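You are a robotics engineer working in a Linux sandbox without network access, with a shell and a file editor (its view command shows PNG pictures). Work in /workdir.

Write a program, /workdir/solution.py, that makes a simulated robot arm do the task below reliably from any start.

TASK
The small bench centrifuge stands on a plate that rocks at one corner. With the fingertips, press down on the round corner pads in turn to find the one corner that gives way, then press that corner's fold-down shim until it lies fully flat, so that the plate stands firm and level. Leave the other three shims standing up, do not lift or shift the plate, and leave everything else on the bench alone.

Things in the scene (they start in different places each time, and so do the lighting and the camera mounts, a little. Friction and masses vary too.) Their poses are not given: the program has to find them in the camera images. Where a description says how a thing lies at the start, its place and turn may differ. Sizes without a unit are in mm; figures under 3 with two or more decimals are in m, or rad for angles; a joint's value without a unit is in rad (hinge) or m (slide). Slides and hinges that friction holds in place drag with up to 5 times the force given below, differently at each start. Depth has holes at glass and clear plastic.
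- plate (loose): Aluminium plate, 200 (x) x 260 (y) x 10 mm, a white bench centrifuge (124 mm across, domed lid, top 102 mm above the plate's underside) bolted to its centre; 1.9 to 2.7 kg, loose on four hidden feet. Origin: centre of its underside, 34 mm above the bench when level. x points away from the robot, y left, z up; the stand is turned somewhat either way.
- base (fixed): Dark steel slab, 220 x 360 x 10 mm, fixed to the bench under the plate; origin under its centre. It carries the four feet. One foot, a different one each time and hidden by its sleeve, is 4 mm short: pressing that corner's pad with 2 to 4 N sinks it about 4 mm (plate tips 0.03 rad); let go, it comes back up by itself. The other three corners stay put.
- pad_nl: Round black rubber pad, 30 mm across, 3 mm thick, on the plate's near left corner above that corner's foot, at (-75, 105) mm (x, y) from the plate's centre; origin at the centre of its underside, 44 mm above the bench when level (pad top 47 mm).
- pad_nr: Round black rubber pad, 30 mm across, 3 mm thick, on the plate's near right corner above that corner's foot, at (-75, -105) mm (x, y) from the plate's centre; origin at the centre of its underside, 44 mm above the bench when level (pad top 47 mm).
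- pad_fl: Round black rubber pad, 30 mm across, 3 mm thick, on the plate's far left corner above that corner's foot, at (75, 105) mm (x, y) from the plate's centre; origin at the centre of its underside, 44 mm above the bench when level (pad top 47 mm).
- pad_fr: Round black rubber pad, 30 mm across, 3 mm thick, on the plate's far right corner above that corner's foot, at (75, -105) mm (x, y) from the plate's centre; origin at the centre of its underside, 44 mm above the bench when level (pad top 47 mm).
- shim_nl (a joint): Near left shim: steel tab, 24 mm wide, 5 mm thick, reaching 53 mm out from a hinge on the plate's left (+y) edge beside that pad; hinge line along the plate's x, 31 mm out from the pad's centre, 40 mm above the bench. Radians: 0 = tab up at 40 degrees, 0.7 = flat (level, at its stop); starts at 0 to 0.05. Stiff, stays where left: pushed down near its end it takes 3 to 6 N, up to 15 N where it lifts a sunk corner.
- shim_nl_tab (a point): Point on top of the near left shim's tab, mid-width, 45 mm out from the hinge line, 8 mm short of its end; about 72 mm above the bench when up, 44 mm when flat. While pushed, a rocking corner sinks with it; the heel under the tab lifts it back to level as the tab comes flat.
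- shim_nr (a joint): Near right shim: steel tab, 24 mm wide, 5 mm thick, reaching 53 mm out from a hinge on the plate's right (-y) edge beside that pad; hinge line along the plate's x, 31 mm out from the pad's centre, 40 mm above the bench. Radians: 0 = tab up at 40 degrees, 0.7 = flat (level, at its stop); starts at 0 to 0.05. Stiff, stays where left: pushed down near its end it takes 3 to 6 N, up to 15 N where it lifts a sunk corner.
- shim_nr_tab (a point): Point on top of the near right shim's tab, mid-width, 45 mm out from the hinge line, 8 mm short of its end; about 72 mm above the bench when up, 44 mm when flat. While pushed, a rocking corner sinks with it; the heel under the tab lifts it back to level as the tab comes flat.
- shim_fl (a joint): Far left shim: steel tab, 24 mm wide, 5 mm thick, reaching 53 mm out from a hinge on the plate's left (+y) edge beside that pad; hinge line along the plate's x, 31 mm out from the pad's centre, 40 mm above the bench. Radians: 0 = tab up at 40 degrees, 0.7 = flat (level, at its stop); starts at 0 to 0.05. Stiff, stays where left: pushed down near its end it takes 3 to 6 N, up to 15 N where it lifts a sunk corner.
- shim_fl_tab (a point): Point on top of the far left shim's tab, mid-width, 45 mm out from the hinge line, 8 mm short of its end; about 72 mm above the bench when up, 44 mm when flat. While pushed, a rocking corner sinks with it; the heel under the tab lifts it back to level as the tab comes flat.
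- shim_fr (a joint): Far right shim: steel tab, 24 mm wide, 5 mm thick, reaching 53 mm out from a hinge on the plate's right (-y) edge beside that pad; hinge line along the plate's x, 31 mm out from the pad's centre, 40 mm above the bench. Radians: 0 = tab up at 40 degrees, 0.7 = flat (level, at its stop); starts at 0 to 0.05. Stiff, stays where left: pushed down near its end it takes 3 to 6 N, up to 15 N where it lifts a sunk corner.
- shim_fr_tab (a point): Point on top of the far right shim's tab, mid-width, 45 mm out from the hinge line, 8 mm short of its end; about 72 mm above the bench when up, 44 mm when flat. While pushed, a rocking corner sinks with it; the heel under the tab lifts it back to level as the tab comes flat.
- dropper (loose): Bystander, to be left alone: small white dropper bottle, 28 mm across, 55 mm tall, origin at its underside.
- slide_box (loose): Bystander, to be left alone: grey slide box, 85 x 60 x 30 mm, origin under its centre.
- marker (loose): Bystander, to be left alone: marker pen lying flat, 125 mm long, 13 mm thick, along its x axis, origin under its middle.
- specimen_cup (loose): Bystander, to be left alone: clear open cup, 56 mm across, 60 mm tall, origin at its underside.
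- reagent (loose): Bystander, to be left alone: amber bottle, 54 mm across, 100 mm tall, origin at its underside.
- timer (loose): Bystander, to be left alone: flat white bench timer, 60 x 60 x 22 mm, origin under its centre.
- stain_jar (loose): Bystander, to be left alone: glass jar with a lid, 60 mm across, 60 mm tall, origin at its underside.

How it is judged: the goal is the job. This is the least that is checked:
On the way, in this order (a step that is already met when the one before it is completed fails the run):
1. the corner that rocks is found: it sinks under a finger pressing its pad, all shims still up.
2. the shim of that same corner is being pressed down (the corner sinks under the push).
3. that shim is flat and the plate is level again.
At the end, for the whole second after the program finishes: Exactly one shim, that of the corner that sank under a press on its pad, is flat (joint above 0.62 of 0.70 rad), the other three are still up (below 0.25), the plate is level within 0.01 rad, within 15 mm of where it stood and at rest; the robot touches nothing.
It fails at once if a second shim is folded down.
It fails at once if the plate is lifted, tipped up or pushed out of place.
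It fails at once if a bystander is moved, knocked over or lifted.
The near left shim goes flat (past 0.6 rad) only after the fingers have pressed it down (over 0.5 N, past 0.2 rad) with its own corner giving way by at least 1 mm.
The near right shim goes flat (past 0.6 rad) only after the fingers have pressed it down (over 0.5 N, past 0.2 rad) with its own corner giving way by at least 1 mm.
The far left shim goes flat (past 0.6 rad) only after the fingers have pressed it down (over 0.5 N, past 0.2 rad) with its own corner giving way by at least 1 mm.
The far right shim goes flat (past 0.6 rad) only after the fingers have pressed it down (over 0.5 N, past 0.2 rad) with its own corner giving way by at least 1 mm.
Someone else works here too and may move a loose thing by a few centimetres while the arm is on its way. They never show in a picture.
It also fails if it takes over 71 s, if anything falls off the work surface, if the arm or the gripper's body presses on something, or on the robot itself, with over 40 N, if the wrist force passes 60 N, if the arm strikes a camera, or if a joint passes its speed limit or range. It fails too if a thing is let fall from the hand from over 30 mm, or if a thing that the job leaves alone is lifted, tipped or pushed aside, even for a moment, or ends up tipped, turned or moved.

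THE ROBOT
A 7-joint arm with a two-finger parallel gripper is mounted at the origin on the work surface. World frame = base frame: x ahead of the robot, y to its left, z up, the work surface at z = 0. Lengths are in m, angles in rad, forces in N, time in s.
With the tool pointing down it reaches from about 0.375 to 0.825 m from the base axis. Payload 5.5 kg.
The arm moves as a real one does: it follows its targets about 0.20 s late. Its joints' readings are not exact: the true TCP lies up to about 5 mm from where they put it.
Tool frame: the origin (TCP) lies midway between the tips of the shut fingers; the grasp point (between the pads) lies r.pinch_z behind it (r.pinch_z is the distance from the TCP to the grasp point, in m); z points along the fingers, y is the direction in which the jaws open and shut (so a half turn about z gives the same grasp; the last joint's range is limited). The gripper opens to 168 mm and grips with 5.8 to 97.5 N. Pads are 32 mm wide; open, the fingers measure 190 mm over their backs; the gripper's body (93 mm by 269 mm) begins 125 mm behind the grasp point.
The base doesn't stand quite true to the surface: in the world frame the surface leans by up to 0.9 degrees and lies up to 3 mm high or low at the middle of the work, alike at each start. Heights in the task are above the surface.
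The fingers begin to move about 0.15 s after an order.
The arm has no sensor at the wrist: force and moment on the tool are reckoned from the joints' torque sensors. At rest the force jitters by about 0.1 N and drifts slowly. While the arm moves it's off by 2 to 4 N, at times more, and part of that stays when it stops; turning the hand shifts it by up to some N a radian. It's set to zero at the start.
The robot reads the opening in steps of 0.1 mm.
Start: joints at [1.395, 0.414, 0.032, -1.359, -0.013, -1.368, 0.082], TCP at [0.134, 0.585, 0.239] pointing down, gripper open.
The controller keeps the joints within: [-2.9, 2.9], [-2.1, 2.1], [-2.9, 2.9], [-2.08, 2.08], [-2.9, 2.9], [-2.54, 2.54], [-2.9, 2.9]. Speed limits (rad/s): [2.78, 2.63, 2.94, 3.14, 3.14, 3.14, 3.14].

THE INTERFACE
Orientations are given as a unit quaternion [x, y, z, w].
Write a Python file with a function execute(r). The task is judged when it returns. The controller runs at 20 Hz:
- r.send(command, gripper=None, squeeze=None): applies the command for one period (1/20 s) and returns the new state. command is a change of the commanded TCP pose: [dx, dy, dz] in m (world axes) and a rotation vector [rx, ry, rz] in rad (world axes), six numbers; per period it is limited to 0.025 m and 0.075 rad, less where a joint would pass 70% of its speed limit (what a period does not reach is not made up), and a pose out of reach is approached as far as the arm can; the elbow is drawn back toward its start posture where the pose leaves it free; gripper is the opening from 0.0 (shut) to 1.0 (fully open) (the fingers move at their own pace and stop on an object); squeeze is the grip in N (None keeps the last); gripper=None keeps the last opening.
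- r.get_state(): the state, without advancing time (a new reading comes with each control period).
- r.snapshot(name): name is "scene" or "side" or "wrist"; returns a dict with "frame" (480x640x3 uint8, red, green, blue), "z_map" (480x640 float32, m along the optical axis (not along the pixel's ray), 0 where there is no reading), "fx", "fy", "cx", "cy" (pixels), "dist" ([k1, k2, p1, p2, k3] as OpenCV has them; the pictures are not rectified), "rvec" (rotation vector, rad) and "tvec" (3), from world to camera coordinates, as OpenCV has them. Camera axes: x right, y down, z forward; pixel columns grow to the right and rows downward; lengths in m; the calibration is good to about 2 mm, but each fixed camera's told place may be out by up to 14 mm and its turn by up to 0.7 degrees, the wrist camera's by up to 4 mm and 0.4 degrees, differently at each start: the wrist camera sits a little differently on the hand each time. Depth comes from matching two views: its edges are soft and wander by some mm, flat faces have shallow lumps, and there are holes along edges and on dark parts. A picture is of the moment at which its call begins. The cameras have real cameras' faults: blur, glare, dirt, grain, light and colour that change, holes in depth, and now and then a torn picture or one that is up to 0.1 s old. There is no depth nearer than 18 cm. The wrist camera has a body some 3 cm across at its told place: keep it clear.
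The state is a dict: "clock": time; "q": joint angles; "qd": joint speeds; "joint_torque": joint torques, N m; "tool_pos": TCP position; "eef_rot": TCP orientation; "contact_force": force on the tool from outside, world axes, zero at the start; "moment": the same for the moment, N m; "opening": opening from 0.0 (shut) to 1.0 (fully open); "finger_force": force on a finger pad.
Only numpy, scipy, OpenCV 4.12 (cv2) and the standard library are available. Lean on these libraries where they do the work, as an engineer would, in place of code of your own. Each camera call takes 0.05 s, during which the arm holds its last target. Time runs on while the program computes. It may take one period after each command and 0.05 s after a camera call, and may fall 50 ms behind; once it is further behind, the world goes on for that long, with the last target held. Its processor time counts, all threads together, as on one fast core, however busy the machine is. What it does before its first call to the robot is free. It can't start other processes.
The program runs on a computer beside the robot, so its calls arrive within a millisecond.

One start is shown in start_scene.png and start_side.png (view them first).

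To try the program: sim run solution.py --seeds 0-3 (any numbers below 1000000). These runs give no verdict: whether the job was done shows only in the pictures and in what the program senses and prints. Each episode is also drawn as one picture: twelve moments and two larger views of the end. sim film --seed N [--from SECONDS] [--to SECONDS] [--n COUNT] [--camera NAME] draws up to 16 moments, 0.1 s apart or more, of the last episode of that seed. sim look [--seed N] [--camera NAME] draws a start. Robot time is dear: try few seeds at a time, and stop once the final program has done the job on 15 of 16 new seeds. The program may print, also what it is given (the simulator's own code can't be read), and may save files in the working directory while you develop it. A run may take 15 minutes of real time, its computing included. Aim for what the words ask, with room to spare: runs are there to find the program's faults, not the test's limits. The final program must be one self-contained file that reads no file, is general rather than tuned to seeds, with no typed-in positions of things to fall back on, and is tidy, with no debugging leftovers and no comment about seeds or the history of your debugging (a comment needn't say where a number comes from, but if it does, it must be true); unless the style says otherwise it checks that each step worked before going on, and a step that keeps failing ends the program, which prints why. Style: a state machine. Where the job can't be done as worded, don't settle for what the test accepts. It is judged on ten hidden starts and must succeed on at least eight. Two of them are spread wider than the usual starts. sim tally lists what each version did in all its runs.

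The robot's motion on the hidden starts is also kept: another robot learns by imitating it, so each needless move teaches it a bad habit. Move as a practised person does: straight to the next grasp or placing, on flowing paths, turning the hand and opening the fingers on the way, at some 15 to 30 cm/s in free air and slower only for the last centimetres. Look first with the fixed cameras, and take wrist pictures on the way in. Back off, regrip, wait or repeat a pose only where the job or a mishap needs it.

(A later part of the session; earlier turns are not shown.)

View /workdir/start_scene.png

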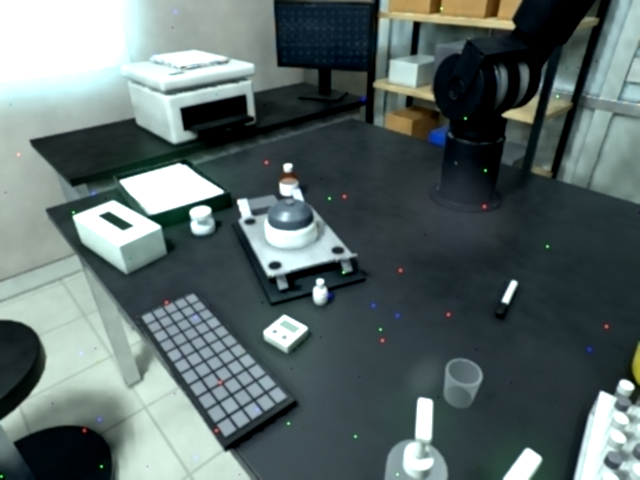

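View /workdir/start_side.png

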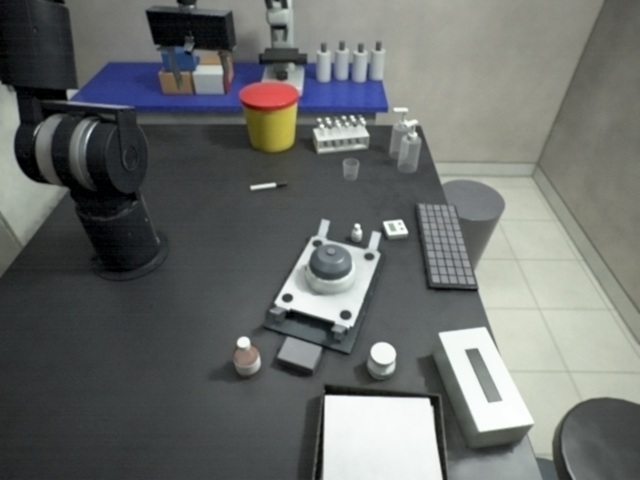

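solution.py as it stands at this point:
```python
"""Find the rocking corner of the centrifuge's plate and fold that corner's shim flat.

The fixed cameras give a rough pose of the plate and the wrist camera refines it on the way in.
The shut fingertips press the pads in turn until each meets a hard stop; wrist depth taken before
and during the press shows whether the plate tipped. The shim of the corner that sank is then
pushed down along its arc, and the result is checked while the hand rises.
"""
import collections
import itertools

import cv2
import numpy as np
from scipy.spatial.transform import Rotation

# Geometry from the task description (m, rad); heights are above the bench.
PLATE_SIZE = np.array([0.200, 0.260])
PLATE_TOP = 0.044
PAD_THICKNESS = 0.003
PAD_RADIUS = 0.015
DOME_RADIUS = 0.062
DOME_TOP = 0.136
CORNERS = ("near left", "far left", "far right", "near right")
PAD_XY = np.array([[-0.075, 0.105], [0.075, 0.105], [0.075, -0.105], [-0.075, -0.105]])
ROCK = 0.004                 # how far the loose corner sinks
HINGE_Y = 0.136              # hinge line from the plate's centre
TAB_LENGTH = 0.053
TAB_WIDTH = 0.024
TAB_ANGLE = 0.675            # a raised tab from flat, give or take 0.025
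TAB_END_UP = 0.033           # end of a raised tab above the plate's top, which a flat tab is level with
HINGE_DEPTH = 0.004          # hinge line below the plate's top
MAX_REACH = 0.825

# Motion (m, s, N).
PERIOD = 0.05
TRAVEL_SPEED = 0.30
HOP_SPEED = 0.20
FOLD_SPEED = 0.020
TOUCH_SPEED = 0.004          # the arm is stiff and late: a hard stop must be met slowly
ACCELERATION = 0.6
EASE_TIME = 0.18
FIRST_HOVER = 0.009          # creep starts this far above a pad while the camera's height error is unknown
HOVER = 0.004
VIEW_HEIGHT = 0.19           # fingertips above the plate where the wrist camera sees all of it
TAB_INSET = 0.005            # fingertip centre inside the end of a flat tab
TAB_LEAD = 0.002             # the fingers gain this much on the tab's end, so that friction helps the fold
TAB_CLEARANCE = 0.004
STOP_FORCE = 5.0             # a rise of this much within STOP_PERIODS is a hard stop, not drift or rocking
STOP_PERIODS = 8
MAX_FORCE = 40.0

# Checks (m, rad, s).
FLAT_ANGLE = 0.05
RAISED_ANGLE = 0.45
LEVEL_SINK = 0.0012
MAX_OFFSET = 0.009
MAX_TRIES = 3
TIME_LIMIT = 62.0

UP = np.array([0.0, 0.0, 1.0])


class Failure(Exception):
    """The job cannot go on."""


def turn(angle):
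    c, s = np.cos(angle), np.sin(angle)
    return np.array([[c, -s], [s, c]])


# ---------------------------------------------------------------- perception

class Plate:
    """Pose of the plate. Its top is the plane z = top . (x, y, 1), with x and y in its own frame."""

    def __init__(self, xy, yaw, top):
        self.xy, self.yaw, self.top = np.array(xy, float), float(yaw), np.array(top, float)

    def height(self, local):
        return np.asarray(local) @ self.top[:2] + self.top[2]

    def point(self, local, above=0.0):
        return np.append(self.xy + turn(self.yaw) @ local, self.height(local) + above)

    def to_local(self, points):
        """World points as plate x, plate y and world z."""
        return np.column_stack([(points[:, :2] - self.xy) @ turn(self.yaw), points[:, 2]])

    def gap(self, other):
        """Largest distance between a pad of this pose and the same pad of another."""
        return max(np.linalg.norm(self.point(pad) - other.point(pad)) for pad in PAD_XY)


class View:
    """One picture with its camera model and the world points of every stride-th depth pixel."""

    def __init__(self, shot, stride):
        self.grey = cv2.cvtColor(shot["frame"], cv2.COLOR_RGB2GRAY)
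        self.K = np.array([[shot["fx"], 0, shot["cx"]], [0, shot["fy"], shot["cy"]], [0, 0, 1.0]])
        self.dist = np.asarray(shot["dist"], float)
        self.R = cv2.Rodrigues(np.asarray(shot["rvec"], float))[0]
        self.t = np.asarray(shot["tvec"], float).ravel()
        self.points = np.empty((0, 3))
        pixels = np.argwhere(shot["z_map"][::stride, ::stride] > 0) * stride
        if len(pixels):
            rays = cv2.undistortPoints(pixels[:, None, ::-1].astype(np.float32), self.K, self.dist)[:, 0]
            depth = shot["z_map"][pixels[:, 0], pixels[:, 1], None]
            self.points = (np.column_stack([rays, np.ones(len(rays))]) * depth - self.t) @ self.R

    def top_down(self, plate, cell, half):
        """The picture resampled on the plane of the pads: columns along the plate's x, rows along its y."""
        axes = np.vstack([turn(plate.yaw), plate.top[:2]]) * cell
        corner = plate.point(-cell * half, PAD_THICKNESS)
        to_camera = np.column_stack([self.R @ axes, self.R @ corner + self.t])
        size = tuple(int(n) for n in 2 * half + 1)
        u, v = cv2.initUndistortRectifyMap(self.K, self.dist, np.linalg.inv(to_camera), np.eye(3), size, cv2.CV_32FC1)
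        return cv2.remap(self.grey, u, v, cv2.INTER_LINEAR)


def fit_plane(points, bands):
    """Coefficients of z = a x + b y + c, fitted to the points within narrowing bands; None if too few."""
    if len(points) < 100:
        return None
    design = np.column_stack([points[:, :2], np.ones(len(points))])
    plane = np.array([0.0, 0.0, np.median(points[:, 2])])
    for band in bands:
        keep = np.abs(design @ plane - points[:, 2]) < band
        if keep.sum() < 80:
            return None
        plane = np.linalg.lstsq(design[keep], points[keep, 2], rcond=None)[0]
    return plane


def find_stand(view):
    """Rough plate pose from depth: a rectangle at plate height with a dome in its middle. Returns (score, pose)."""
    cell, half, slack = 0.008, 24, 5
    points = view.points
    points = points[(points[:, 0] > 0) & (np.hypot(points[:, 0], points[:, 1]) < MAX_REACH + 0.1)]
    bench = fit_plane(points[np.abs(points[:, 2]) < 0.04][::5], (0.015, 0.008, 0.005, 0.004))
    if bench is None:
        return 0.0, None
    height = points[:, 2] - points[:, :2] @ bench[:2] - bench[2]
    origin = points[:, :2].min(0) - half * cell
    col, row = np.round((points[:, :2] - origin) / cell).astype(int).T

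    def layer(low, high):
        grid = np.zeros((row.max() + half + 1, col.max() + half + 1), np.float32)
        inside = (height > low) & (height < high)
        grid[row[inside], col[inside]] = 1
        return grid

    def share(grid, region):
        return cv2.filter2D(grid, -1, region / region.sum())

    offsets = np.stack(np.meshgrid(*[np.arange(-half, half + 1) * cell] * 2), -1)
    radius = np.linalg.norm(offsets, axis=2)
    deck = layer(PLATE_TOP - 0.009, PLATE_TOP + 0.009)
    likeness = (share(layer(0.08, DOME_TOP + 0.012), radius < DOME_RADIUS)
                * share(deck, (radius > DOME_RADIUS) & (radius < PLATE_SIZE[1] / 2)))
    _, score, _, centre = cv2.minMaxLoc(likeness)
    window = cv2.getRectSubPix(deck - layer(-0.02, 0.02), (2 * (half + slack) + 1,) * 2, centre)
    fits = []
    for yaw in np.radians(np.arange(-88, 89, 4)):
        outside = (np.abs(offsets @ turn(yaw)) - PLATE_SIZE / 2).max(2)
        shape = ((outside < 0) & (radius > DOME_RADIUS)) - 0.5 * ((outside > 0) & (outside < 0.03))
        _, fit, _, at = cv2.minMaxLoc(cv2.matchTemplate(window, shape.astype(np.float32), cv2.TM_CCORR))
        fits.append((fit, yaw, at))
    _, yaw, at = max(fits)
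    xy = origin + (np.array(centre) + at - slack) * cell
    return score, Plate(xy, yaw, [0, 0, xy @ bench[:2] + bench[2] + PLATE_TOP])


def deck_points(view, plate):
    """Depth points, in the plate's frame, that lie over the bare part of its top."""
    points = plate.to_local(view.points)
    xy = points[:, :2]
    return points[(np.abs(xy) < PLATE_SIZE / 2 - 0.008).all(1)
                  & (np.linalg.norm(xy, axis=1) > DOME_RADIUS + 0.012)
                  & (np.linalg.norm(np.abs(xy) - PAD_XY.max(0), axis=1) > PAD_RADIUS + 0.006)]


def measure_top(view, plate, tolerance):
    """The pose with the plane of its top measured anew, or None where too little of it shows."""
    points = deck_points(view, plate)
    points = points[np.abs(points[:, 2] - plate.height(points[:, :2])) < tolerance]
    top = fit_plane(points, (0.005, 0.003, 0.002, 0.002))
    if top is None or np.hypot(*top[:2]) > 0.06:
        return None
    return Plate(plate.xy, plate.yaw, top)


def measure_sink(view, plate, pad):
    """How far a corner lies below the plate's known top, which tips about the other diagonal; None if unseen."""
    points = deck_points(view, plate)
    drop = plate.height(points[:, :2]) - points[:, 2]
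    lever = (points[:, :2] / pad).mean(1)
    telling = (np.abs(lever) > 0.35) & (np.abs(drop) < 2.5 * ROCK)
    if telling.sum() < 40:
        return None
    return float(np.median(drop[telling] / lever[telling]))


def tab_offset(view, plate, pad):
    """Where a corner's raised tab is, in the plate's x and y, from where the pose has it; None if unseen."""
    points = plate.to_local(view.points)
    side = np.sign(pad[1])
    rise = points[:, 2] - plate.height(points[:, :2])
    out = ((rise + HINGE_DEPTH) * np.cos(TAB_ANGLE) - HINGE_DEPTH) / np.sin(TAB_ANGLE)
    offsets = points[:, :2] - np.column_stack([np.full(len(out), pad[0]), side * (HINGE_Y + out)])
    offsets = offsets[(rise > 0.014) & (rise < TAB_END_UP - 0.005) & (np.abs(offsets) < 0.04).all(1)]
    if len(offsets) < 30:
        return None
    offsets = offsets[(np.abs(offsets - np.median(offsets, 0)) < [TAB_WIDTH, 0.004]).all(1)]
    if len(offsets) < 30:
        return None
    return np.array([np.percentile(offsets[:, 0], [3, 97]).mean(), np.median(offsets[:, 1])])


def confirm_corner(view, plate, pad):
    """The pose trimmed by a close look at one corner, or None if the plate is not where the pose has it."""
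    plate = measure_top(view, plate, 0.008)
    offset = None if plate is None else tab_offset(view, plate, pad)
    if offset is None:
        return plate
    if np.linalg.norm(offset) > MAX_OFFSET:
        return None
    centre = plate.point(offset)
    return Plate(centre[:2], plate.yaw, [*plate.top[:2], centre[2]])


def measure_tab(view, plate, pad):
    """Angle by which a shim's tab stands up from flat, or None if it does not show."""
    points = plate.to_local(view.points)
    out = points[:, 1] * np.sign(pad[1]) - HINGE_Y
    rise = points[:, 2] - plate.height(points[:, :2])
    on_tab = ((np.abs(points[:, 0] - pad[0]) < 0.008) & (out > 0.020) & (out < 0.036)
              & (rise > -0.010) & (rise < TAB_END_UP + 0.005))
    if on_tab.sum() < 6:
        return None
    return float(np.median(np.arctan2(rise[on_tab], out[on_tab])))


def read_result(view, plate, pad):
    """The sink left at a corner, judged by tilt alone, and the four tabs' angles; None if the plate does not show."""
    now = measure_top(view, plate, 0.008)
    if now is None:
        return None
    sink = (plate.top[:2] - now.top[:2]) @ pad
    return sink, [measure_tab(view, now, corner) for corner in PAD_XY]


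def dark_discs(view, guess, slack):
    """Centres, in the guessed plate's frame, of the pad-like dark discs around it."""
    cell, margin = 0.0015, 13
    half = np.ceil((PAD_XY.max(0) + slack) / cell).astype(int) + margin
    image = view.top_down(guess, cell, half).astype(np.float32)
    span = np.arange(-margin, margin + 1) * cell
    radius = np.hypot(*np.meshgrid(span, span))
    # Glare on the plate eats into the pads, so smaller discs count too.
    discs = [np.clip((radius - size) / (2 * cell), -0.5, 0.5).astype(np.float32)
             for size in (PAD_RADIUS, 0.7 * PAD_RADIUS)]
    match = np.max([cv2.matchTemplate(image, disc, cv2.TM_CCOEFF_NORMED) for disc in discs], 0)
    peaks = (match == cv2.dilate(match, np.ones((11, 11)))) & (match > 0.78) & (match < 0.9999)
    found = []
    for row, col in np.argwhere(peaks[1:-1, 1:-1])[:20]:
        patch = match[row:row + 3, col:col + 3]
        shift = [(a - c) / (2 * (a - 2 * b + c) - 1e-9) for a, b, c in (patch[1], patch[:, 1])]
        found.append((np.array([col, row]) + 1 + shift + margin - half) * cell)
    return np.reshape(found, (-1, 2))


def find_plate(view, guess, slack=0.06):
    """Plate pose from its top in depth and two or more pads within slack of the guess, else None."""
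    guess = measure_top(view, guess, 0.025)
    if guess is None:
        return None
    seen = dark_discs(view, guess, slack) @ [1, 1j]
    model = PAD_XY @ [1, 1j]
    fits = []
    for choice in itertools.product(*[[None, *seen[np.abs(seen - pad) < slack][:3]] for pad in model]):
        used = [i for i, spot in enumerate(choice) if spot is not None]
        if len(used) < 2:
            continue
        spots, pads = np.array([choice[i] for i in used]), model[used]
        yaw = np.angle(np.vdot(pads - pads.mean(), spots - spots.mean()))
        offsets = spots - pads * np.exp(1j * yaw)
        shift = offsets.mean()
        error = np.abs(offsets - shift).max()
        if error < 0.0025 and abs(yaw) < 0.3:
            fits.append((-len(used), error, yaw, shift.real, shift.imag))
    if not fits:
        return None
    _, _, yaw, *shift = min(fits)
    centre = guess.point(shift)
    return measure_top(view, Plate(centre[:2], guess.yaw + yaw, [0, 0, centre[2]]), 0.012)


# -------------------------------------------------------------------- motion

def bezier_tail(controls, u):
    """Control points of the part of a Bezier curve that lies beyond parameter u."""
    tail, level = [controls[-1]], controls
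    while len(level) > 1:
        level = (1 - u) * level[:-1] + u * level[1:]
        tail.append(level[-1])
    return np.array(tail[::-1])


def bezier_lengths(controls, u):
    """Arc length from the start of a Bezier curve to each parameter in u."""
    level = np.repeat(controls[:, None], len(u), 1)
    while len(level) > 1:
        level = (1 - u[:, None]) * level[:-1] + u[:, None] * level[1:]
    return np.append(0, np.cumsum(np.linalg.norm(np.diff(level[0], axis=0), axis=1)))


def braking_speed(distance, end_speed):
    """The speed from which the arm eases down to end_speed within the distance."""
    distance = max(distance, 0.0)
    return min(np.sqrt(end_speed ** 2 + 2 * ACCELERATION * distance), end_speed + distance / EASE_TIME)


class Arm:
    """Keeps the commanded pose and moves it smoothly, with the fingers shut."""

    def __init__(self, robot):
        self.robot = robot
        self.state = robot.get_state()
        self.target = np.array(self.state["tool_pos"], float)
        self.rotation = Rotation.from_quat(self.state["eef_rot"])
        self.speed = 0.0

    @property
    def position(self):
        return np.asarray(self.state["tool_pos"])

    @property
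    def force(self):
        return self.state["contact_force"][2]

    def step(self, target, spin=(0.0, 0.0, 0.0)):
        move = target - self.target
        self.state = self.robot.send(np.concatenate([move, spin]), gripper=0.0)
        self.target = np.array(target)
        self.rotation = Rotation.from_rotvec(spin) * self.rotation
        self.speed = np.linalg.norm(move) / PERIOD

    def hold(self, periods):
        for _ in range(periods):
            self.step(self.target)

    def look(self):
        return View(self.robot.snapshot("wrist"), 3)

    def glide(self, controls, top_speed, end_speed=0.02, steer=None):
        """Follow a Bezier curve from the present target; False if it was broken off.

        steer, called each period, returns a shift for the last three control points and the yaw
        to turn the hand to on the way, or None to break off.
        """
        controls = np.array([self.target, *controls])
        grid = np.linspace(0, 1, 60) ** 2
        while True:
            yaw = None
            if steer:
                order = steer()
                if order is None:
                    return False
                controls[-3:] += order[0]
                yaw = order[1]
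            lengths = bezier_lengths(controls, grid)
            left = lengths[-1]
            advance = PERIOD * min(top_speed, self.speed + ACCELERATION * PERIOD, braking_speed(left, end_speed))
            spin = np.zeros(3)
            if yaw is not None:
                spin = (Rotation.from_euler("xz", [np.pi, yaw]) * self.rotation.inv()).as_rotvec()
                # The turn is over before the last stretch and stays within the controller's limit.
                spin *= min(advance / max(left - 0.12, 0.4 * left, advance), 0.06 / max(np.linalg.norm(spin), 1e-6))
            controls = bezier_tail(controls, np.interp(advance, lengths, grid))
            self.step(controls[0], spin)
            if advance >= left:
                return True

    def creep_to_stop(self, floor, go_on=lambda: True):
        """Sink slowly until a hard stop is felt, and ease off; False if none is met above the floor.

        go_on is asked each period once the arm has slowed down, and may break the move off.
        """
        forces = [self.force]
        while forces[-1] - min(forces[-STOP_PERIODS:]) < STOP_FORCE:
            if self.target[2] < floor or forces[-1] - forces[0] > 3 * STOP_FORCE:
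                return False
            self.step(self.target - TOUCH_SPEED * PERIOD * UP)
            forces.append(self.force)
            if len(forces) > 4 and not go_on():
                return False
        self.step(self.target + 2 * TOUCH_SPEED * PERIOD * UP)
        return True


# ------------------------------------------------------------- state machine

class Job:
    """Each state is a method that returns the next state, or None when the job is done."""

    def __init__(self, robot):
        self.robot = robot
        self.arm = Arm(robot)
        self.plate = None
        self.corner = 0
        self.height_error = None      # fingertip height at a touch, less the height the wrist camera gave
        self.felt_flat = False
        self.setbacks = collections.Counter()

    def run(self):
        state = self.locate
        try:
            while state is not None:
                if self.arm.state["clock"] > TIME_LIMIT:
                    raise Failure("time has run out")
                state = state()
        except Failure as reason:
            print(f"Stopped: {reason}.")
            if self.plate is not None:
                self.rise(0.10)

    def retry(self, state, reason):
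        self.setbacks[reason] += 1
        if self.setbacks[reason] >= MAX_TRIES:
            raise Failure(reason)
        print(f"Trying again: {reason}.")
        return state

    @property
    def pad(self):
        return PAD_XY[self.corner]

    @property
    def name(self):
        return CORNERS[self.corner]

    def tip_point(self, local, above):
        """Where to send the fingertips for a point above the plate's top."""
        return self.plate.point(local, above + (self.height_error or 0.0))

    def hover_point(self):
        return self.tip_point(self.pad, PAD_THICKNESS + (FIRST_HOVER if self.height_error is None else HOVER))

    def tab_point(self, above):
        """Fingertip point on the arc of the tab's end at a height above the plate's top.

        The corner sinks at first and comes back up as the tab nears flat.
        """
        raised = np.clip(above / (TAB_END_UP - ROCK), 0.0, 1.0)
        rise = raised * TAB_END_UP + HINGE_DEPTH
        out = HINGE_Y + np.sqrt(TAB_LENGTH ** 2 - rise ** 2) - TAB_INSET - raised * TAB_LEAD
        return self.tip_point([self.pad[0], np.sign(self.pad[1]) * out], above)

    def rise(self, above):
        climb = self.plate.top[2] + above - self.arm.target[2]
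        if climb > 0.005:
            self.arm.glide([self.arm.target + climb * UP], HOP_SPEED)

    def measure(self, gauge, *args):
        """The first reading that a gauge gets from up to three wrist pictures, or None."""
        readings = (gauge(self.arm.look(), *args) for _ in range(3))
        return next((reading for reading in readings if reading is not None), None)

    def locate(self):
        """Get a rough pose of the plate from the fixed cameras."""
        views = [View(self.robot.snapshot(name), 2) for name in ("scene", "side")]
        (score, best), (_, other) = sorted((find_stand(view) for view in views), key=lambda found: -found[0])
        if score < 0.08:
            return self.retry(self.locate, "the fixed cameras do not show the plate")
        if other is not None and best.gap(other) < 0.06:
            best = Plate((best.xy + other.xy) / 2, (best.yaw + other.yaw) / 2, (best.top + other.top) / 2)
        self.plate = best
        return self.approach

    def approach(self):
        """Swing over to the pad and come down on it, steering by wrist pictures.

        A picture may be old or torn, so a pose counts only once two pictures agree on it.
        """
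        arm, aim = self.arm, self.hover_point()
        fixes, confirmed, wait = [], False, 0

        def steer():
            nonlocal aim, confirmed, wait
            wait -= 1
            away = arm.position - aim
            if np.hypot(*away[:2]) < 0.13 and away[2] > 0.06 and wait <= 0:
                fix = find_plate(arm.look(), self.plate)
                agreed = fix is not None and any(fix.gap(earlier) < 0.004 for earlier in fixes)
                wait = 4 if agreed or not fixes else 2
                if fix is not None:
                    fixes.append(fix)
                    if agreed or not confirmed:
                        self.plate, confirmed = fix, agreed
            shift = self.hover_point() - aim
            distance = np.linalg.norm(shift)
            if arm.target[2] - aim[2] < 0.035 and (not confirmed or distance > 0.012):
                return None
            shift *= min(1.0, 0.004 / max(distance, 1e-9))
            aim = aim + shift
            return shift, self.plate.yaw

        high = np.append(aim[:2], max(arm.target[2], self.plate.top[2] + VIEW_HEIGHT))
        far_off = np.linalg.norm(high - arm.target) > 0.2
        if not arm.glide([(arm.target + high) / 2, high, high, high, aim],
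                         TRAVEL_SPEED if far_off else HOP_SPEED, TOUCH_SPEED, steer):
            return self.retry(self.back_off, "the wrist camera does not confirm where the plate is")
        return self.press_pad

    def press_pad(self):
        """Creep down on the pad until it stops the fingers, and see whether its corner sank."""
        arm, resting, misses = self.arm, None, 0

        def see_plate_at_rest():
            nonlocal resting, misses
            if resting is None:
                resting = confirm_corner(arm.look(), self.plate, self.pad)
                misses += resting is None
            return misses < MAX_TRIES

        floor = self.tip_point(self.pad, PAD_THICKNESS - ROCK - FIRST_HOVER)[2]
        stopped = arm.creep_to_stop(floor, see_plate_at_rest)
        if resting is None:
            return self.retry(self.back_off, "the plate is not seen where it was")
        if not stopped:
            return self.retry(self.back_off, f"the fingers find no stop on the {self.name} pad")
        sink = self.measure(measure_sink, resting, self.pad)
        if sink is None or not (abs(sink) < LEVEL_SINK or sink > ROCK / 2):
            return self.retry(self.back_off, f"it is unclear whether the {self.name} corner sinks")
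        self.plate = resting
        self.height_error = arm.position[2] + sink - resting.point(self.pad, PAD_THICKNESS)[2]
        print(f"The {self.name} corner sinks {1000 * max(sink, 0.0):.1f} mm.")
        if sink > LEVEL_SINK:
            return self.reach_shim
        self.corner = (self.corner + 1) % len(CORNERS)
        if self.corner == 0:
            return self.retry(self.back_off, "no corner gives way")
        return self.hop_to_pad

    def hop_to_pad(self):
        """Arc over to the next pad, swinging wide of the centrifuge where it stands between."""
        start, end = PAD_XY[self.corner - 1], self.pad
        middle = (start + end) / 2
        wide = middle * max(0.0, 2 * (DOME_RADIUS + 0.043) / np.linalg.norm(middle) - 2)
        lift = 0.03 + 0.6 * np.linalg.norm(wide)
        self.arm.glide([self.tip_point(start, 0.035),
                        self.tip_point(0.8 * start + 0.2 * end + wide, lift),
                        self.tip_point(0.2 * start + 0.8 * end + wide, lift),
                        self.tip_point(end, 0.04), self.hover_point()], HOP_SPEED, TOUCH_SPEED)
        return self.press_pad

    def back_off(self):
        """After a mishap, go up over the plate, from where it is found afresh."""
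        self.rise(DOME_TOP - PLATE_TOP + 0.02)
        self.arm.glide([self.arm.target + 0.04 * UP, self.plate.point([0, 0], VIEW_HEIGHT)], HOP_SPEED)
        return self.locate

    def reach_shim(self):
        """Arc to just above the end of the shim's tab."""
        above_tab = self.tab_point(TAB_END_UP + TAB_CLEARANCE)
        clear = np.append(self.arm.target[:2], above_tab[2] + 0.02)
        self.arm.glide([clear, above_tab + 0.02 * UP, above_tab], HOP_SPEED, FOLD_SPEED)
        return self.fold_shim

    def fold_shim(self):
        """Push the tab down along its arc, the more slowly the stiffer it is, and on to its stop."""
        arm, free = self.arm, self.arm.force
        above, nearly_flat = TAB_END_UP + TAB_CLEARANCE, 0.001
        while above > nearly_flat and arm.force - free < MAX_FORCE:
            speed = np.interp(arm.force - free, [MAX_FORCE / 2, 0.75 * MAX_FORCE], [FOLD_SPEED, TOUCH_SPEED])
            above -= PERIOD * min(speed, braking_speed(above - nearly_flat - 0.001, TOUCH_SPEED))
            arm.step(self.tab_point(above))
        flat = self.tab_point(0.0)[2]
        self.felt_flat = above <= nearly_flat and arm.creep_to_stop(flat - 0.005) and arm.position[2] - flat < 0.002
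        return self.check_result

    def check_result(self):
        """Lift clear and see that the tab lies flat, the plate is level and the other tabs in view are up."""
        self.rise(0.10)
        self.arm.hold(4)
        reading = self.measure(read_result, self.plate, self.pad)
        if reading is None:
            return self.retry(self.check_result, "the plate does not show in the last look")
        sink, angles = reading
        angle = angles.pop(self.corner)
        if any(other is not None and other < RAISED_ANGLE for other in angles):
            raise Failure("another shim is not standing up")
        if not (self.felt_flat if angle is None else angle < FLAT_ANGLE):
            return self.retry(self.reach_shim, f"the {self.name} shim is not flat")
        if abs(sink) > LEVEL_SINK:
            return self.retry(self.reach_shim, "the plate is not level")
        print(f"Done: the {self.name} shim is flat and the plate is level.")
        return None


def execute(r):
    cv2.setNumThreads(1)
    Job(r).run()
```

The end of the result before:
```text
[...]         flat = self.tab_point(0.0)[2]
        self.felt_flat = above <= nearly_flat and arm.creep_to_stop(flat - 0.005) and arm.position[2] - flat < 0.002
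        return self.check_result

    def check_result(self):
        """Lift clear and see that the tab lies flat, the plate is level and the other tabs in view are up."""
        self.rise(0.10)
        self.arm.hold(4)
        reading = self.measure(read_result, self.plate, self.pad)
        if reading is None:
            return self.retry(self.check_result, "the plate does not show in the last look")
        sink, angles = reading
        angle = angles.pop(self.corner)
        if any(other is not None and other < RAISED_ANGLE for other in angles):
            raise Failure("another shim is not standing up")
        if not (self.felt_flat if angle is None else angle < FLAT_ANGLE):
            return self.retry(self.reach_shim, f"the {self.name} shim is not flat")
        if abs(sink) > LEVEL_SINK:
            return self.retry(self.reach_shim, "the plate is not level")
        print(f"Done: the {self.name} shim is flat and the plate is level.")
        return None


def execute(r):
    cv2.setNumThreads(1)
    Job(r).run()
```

```bash
cd /workdir; sed -i 's/^TOUCH_SPEED = 0.004  /TOUCH_SPEED = 0.0035 /; s/and the result is checked while the hand rises\./and the result is checked once the hand has lifted clear./' solution.py; grep -n "TOUCH_SPEED =" solution.py; sim run solution.py --seeds 100-107
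```

```text
38:TOUCH_SPEED = 0.0035         # the arm is stiff and late: a hard stop must be met slowly
seed 100: ran (13.15 s)
  peaks (forces smoothed over 0.04 s; joint_speed as a share of its limit): {'wrist_N': 16.82, 'joint_speed': 0.23}
  printed:
    The near left corner sinks 3.6 mm.
    Done: the near left shim is flat and the plate is level.
seed 101: ran (23.95 s)
  peaks (forces smoothed over 0.04 s; joint_speed as a share of its limit): {'wrist_N': 28.19, 'joint_speed': 0.19}
  printed:
    The near left corner sinks 0.1 mm.
    The far left corner sinks 0.1 mm.
    The far right corner sinks 0.1 mm.
    The near right corner sinks 3.7 mm.
    Done: the near right shim is flat and the plate is level.
seed 102: ran (12.3 s)
  peaks (forces smoothed over 0.04 s; joint_speed as a share of its limit): {'wrist_N': 14.62, 'joint_speed': 0.21}
  printed:
    The near left corner sinks 3.7 mm.
    Done: the near left shim is flat and the plate is level.
seed 103: ran (17.1 s)
  peaks (forces smoothed over 0.04 s; joint_speed as a share of its limit): {'wrist_N': 17.65, 'joint_speed': 0.22}
  printed:
    The near left corner sinks 0.2 mm.
    The far left corner sinks 3.8 mm.
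    Done: the far left shim is flat and the plate is level.
seed 104: ran (17.35 s)
  peaks (forces smoothed over 0.04 s; joint_speed as a share of its limit): {'wrist_N': 23.54, 'joint_speed': 0.21}
  printed:
    The near left corner sinks 0.1 mm.
    The far left corner sinks 3.7 mm.
    Done: the far left shim is flat and the plate is level.
seed 105: ran (17.1 s)
  peaks (forces smoothed over 0.04 s; joint_speed as a share of its limit): {'wrist_N': 20.55, 'joint_speed': 0.21}
  printed:
    The near left corner sinks 0.0 mm.
    The far left corner sinks 3.8 mm.
    Done: the far left shim is flat and the plate is level.
seed 106: ran (17.9 s)
  peaks (forces smoothed over 0.04 s; joint_speed as a share of its limit): {'wrist_N': 19.68, 'joint_speed': 0.22}
  printed:
    The near left corner sinks 0.3 mm.
    The far left corner sinks 3.7 mm.
    Done: the far left shim is flat and the plate is level.
seed 107: ran (23.2 s)
  peaks (forces smoothed over 0.04 s; joint_speed as a share of its limit): {'wrist_N': 21.69, 'joint_speed': 0.21}
  printed:
    The near left corner sinks 0.1 mm.
    The far left corner sinks 0.2 mm.
    The far right corner sinks 0.0 mm.
    The near right corner sinks 3.6 mm.
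    Done: the near right shim is flat and the plate is level.
seed 100 drawn, picture: /workdir/pics/film_32_100.png
seed 101 drawn, picture: /workdir/pics/film_32_101.png
seed 102 drawn, picture: /workdir/pics/film_32_102.png
seed 103 drawn, picture: /workdir/pics/film_32_103.png
seed 104 drawn, picture: /workdir/pics/film_32_104.png
seed 105 drawn, picture: /workdir/pics/film_32_105.png
seed 106 drawn, picture: /workdir/pics/film_32_106.png
seed 107 drawn, picture: /workdir/pics/film_32_107.png
8 run
```

```bash
cd /workdir; sim run solution.py --seeds 108-115; cat > t10.py <<'E'
import cv2,glob,numpy as np
for g in (0,1):
    T=[]
    for s in range(100+8*g,108+8*g):
        im=cv2.imread(glob.glob(f'pics/film_*_{s}.png')[0])
        a=cv2.resize(im[50:200,60:260],(400,300),interpolation=cv2.INTER_CUBIC);b=cv2.resize(im[500:650,960:1160],(400,300),interpolation=cv2.INTER_CUBIC)
        ga,gb=[cv2.cvtColor(x,cv2.COLOR_BGR2GRAY) for x in(a,b)]
        t=np.hstack([np.dstack([ga,ga,gb]),cv2.resize(im[675:1050,:600],(480,300))]);cv2.putText(t,str(s),(5,25),0,.8,(0,255,255),2);T.append(t)
    cv2.imwrite(f'o{g}.png',np.vstack([np.hstack(T[i:i+2]) for i in range(0,8,2)]))
E
python3 t10.py
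```

View /workdir/o0.png

View /workdir/o1.png

```text
seed 108: ran (16.25 s)
  peaks (forces smoothed over 0.04 s; joint_speed as a share of its limit): {'wrist_N': 15.47, 'joint_speed': 0.19}
  printed:
    The near left corner sinks 0.1 mm.
    The far left corner sinks 3.7 mm.
    Done: the far left shim is flat and the plate is level.
seed 109: ran (16.35 s)
  peaks (forces smoothed over 0.04 s; joint_speed as a share of its limit): {'wrist_N': 12.08, 'joint_speed': 0.19}
  printed:
    The near left corner sinks 0.1 mm.
    The far left corner sinks 3.7 mm.
    Done: the far left shim is flat and the plate is level.
seed 110: ran (23.4 s)
  peaks (forces smoothed over 0.04 s; joint_speed as a share of its limit): {'wrist_N': 18.69, 'joint_speed': 0.21}
  printed:
    The near left corner sinks 0.0 mm.
    The far left corner sinks 0.0 mm.
    The far right corner sinks 0.0 mm.
    The near right corner sinks 3.6 mm.
    Done: the near right shim is flat and the plate is level.
seed 111: ran (19.65 s)
  peaks (forces smoothed over 0.04 s; joint_speed as a share of its limit): {'wrist_N': 13.09, 'joint_speed': 0.19}
  printed:
    The near left corner sinks 0.1 mm.
    The far left corner sinks 0.0 mm.
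    The far right corner sinks 3.8 mm.
    Done: the far right shim is flat and the plate is level.
seed 112: ran (14.4 s)
  peaks (forces smoothed over 0.04 s; joint_speed as a share of its limit): {'wrist_N': 19.32, 'joint_speed': 0.21}
  printed:
    The near left corner sinks 3.8 mm.
    Done: the near left shim is flat and the plate is level.
seed 113: ran (17.1 s)
  peaks (forces smoothed over 0.04 s; joint_speed as a share of its limit): {'wrist_N': 18.07, 'joint_speed': 0.21}
  printed:
    The near left corner sinks 0.1 mm.
    The far left corner sinks 3.8 mm.
    Done: the far left shim is flat and the plate is level.
seed 114: ran (13.0 s)
  peaks (forces smoothed over 0.04 s; joint_speed as a share of its limit): {'wrist_N': 22.88, 'joint_speed': 0.2}
  printed:
    The near left corner sinks 3.6 mm.
    Done: the near left shim is flat and the plate is level.
seed 115: ran (19.65 s)
  peaks (forces smoothed over 0.04 s; joint_speed as a share of its limit): {'wrist_N': 15.69, 'joint_speed': 0.22}
  printed:
    The near left corner sinks 0.1 mm.
    The far left corner sinks 0.1 mm.
    The far right corner sinks 3.6 mm.
    Done: the far right shim is flat and the plate is level.
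seed 108 drawn, picture: /workdir/pics/film_40_108.png
seed 109 drawn, picture: /workdir/pics/film_40_109.png
seed 110 drawn, picture: /workdir/pics/film_40_110.png
seed 111 drawn, picture: /workdir/pics/film_40_111.png
seed 112 drawn, picture: /workdir/pics/film_40_112.png
seed 113 drawn, picture: /workdir/pics/film_40_113.png
seed 114 drawn, picture: /workdir/pics/film_40_114.png
seed 115 drawn, picture: /workdir/pics/film_40_115.png
8 run
```

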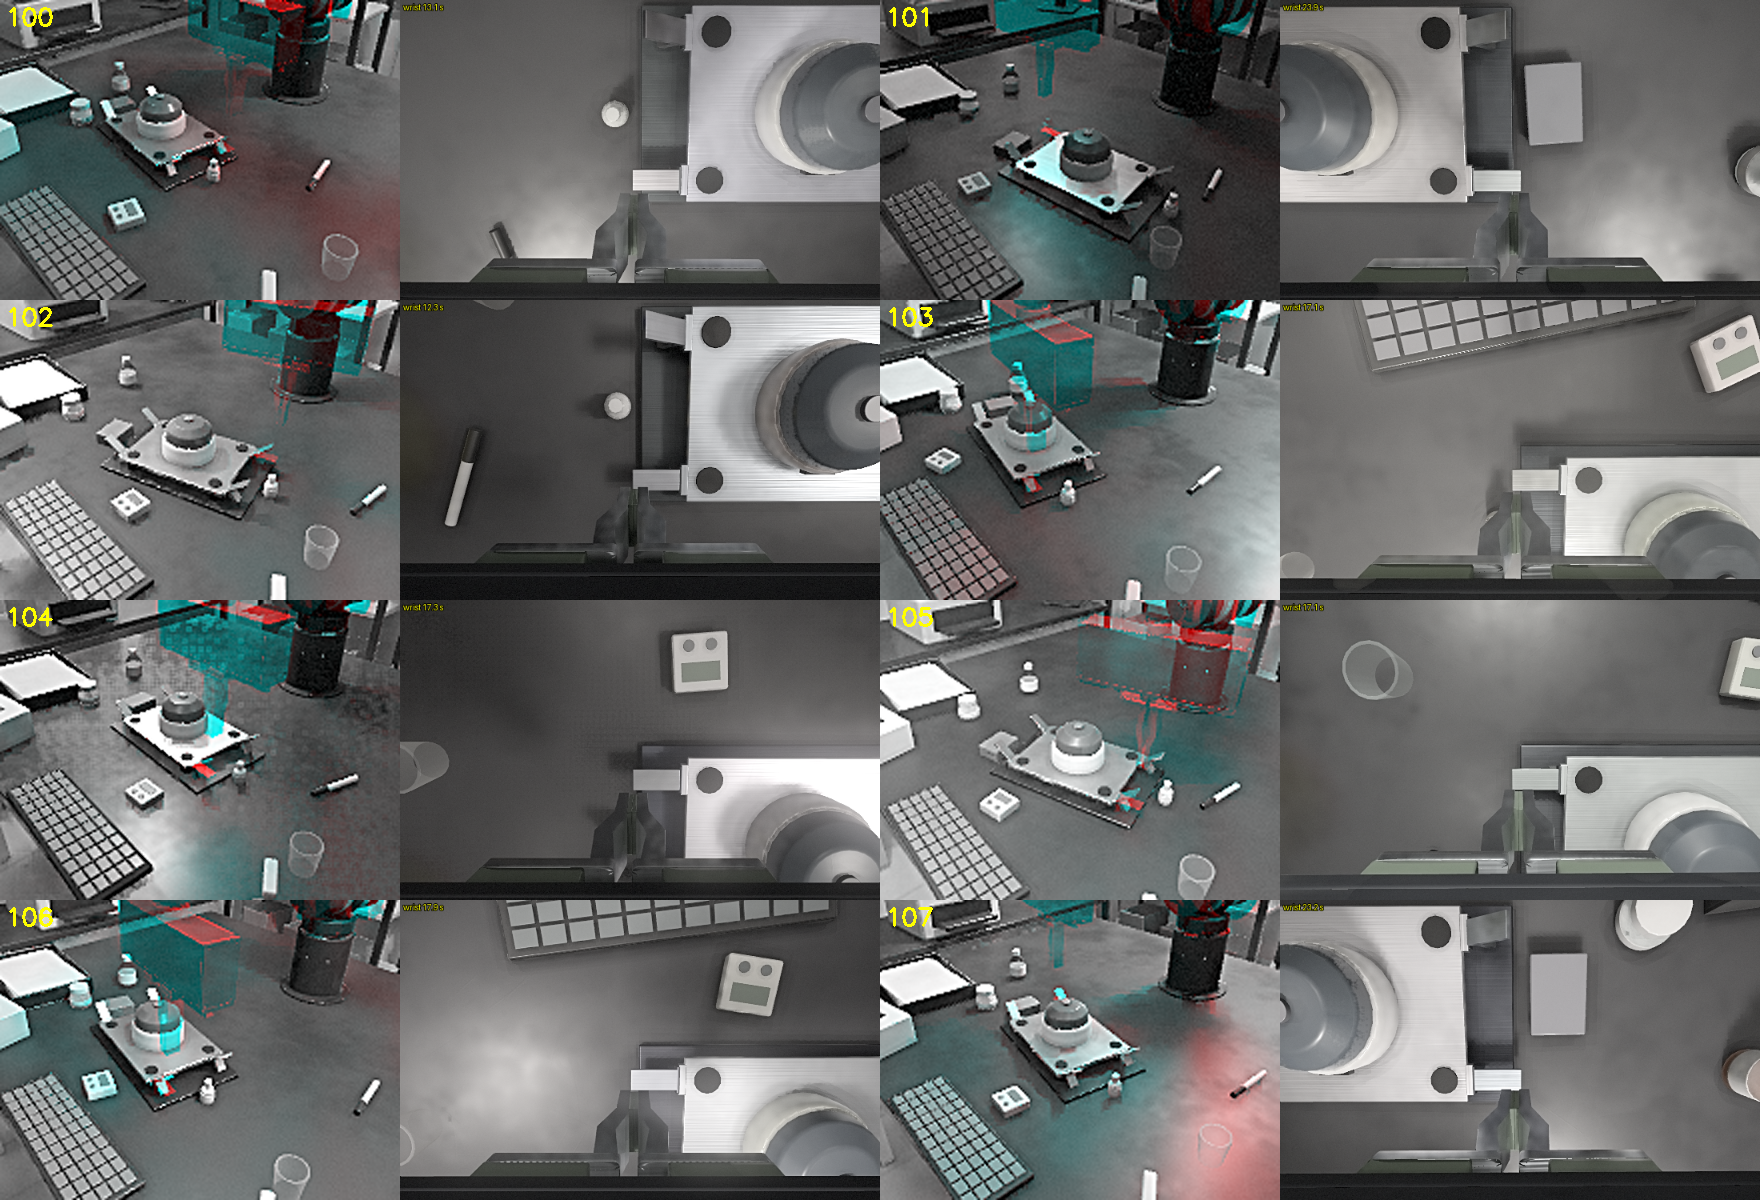

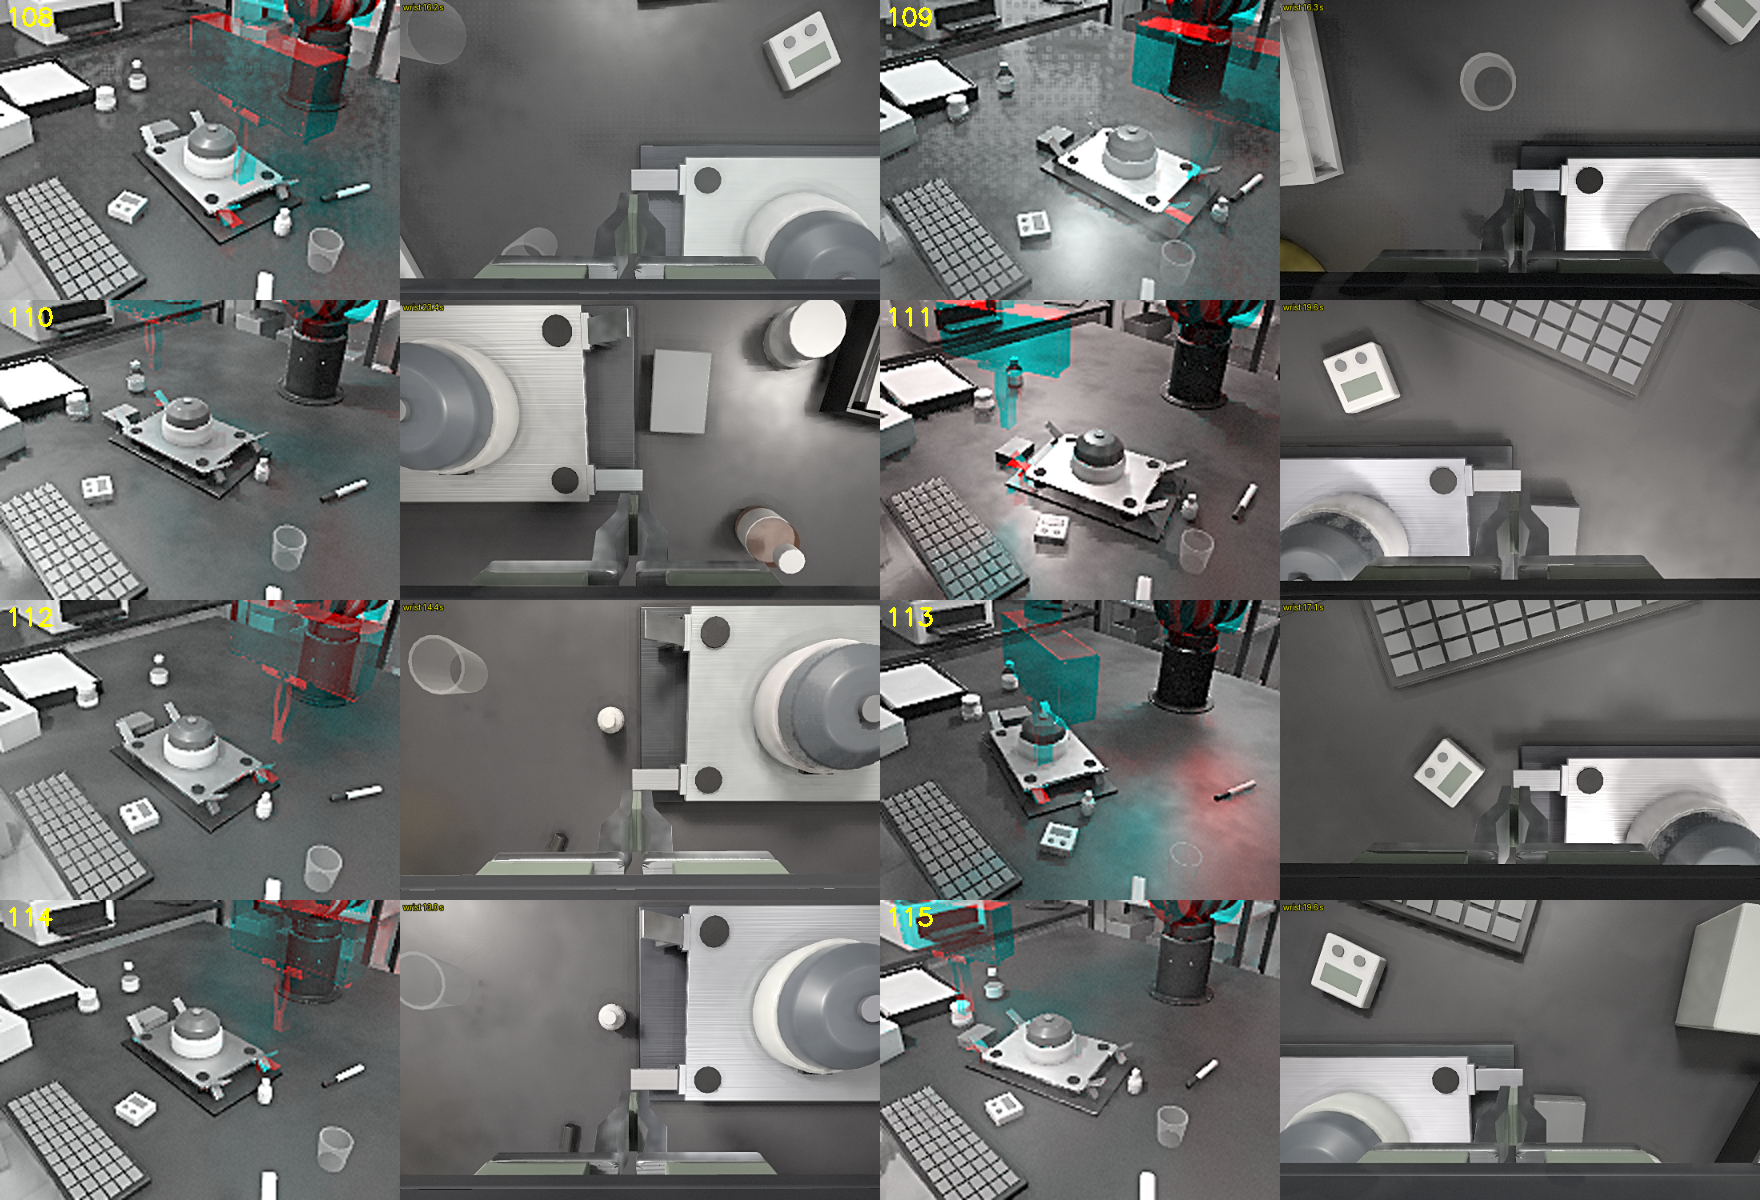

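```bash
cd /workdir; python3 -c "
import cv2,numpy as np
im=cv2.imread('pics/film_40_115.png')
a=cv2.resize(im[85:175,95:215],(600,450),interpolation=cv2.INTER_CUBIC);b=cv2.resize(im[535:625,995:1115],(600,450),interpolation=cv2.INTER_CUBIC)
cv2.imwrite('o.png',np.hstack([a,b,im[675:1125,600:]]))"; sim tally | tail -25; rm -f dev.py f1.py f2.py
```

View /workdir/o.png

```text
version 1, cap.py: 6 runs, on seeds 0-5; peak wrist force 0 N, highest fall 0 mm, largest shift of a thing to be left alone 0 mm
version 2, ex1.py: 2 runs, on seeds 0-1; peak wrist force 60 N, highest fall 0 mm, largest shift of a thing to be left alone 0 mm
version 3, ex1.py: 1 runs, on seeds 0; peak wrist force 17 N, highest fall 0 mm, largest shift of a thing to be left alone 0 mm
version 4, dev.py: 3 runs, on seeds 0-2; peak wrist force 29 N, highest fall 0 mm, largest shift of a thing to be left alone 0 mm
version 5, reach.py: 1 runs, on seeds 0; peak wrist force 3 N, highest fall 0 mm, largest shift of a thing to be left alone 0 mm
version 6, dev.py: 6 runs, on seeds 3-8; peak wrist force 30 N, highest fall 0 mm, largest shift of a thing to be left alone 0 mm
version 7, dev.py: 2 runs, on seeds 7-8; peak wrist force 21 N, highest fall 0 mm, largest shift of a thing to be left alone 0 mm
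version 8, f1.py: 1 runs, on seeds 7; peak wrist force 25 N, highest fall 0 mm, largest shift of a thing to be left alone 1 mm
version 9, f2.py: 1 runs, on seeds 4; peak wrist force 23 N, highest fall 0 mm, largest shift of a thing to be left alone 0 mm
version 10, f1.py: 1 runs, on seeds 4; peak wrist force 33 N, highest fall 0 mm, largest shift of a thing to be left alone 0 mm
version 11, solution.py as it stands: 16 runs, on seeds 100-115; peak wrist force 28 N, highest fall 0 mm, largest shift of a thing to be left alone 0 mm
```

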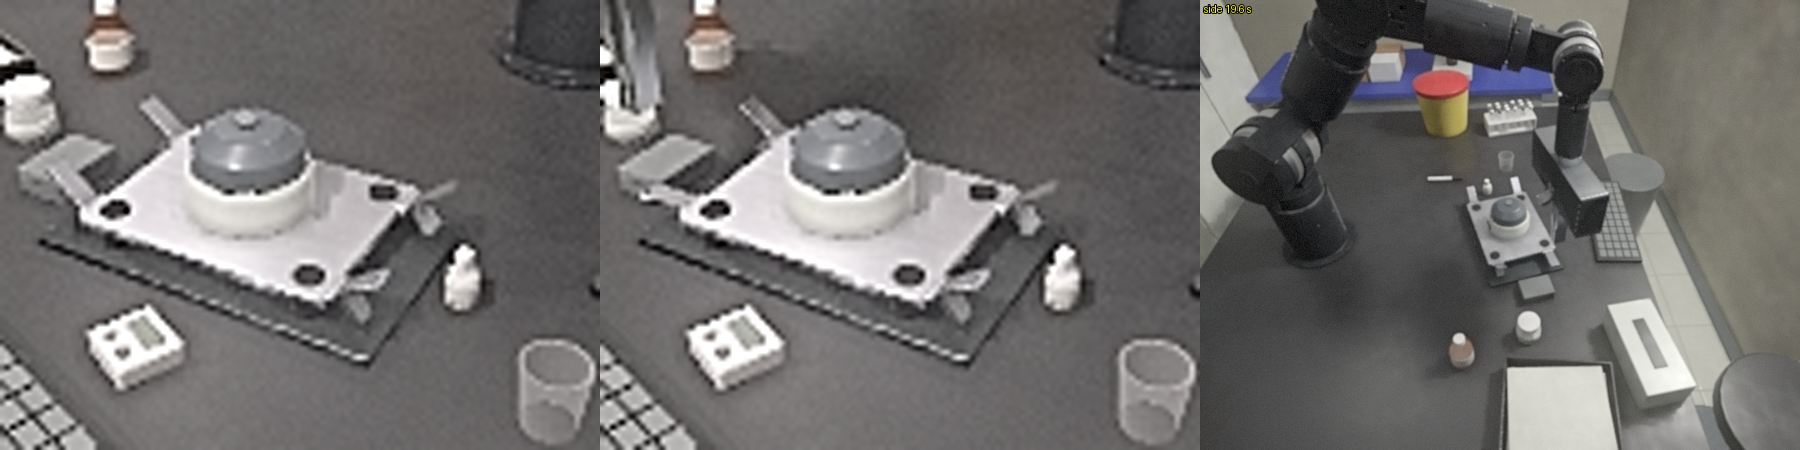

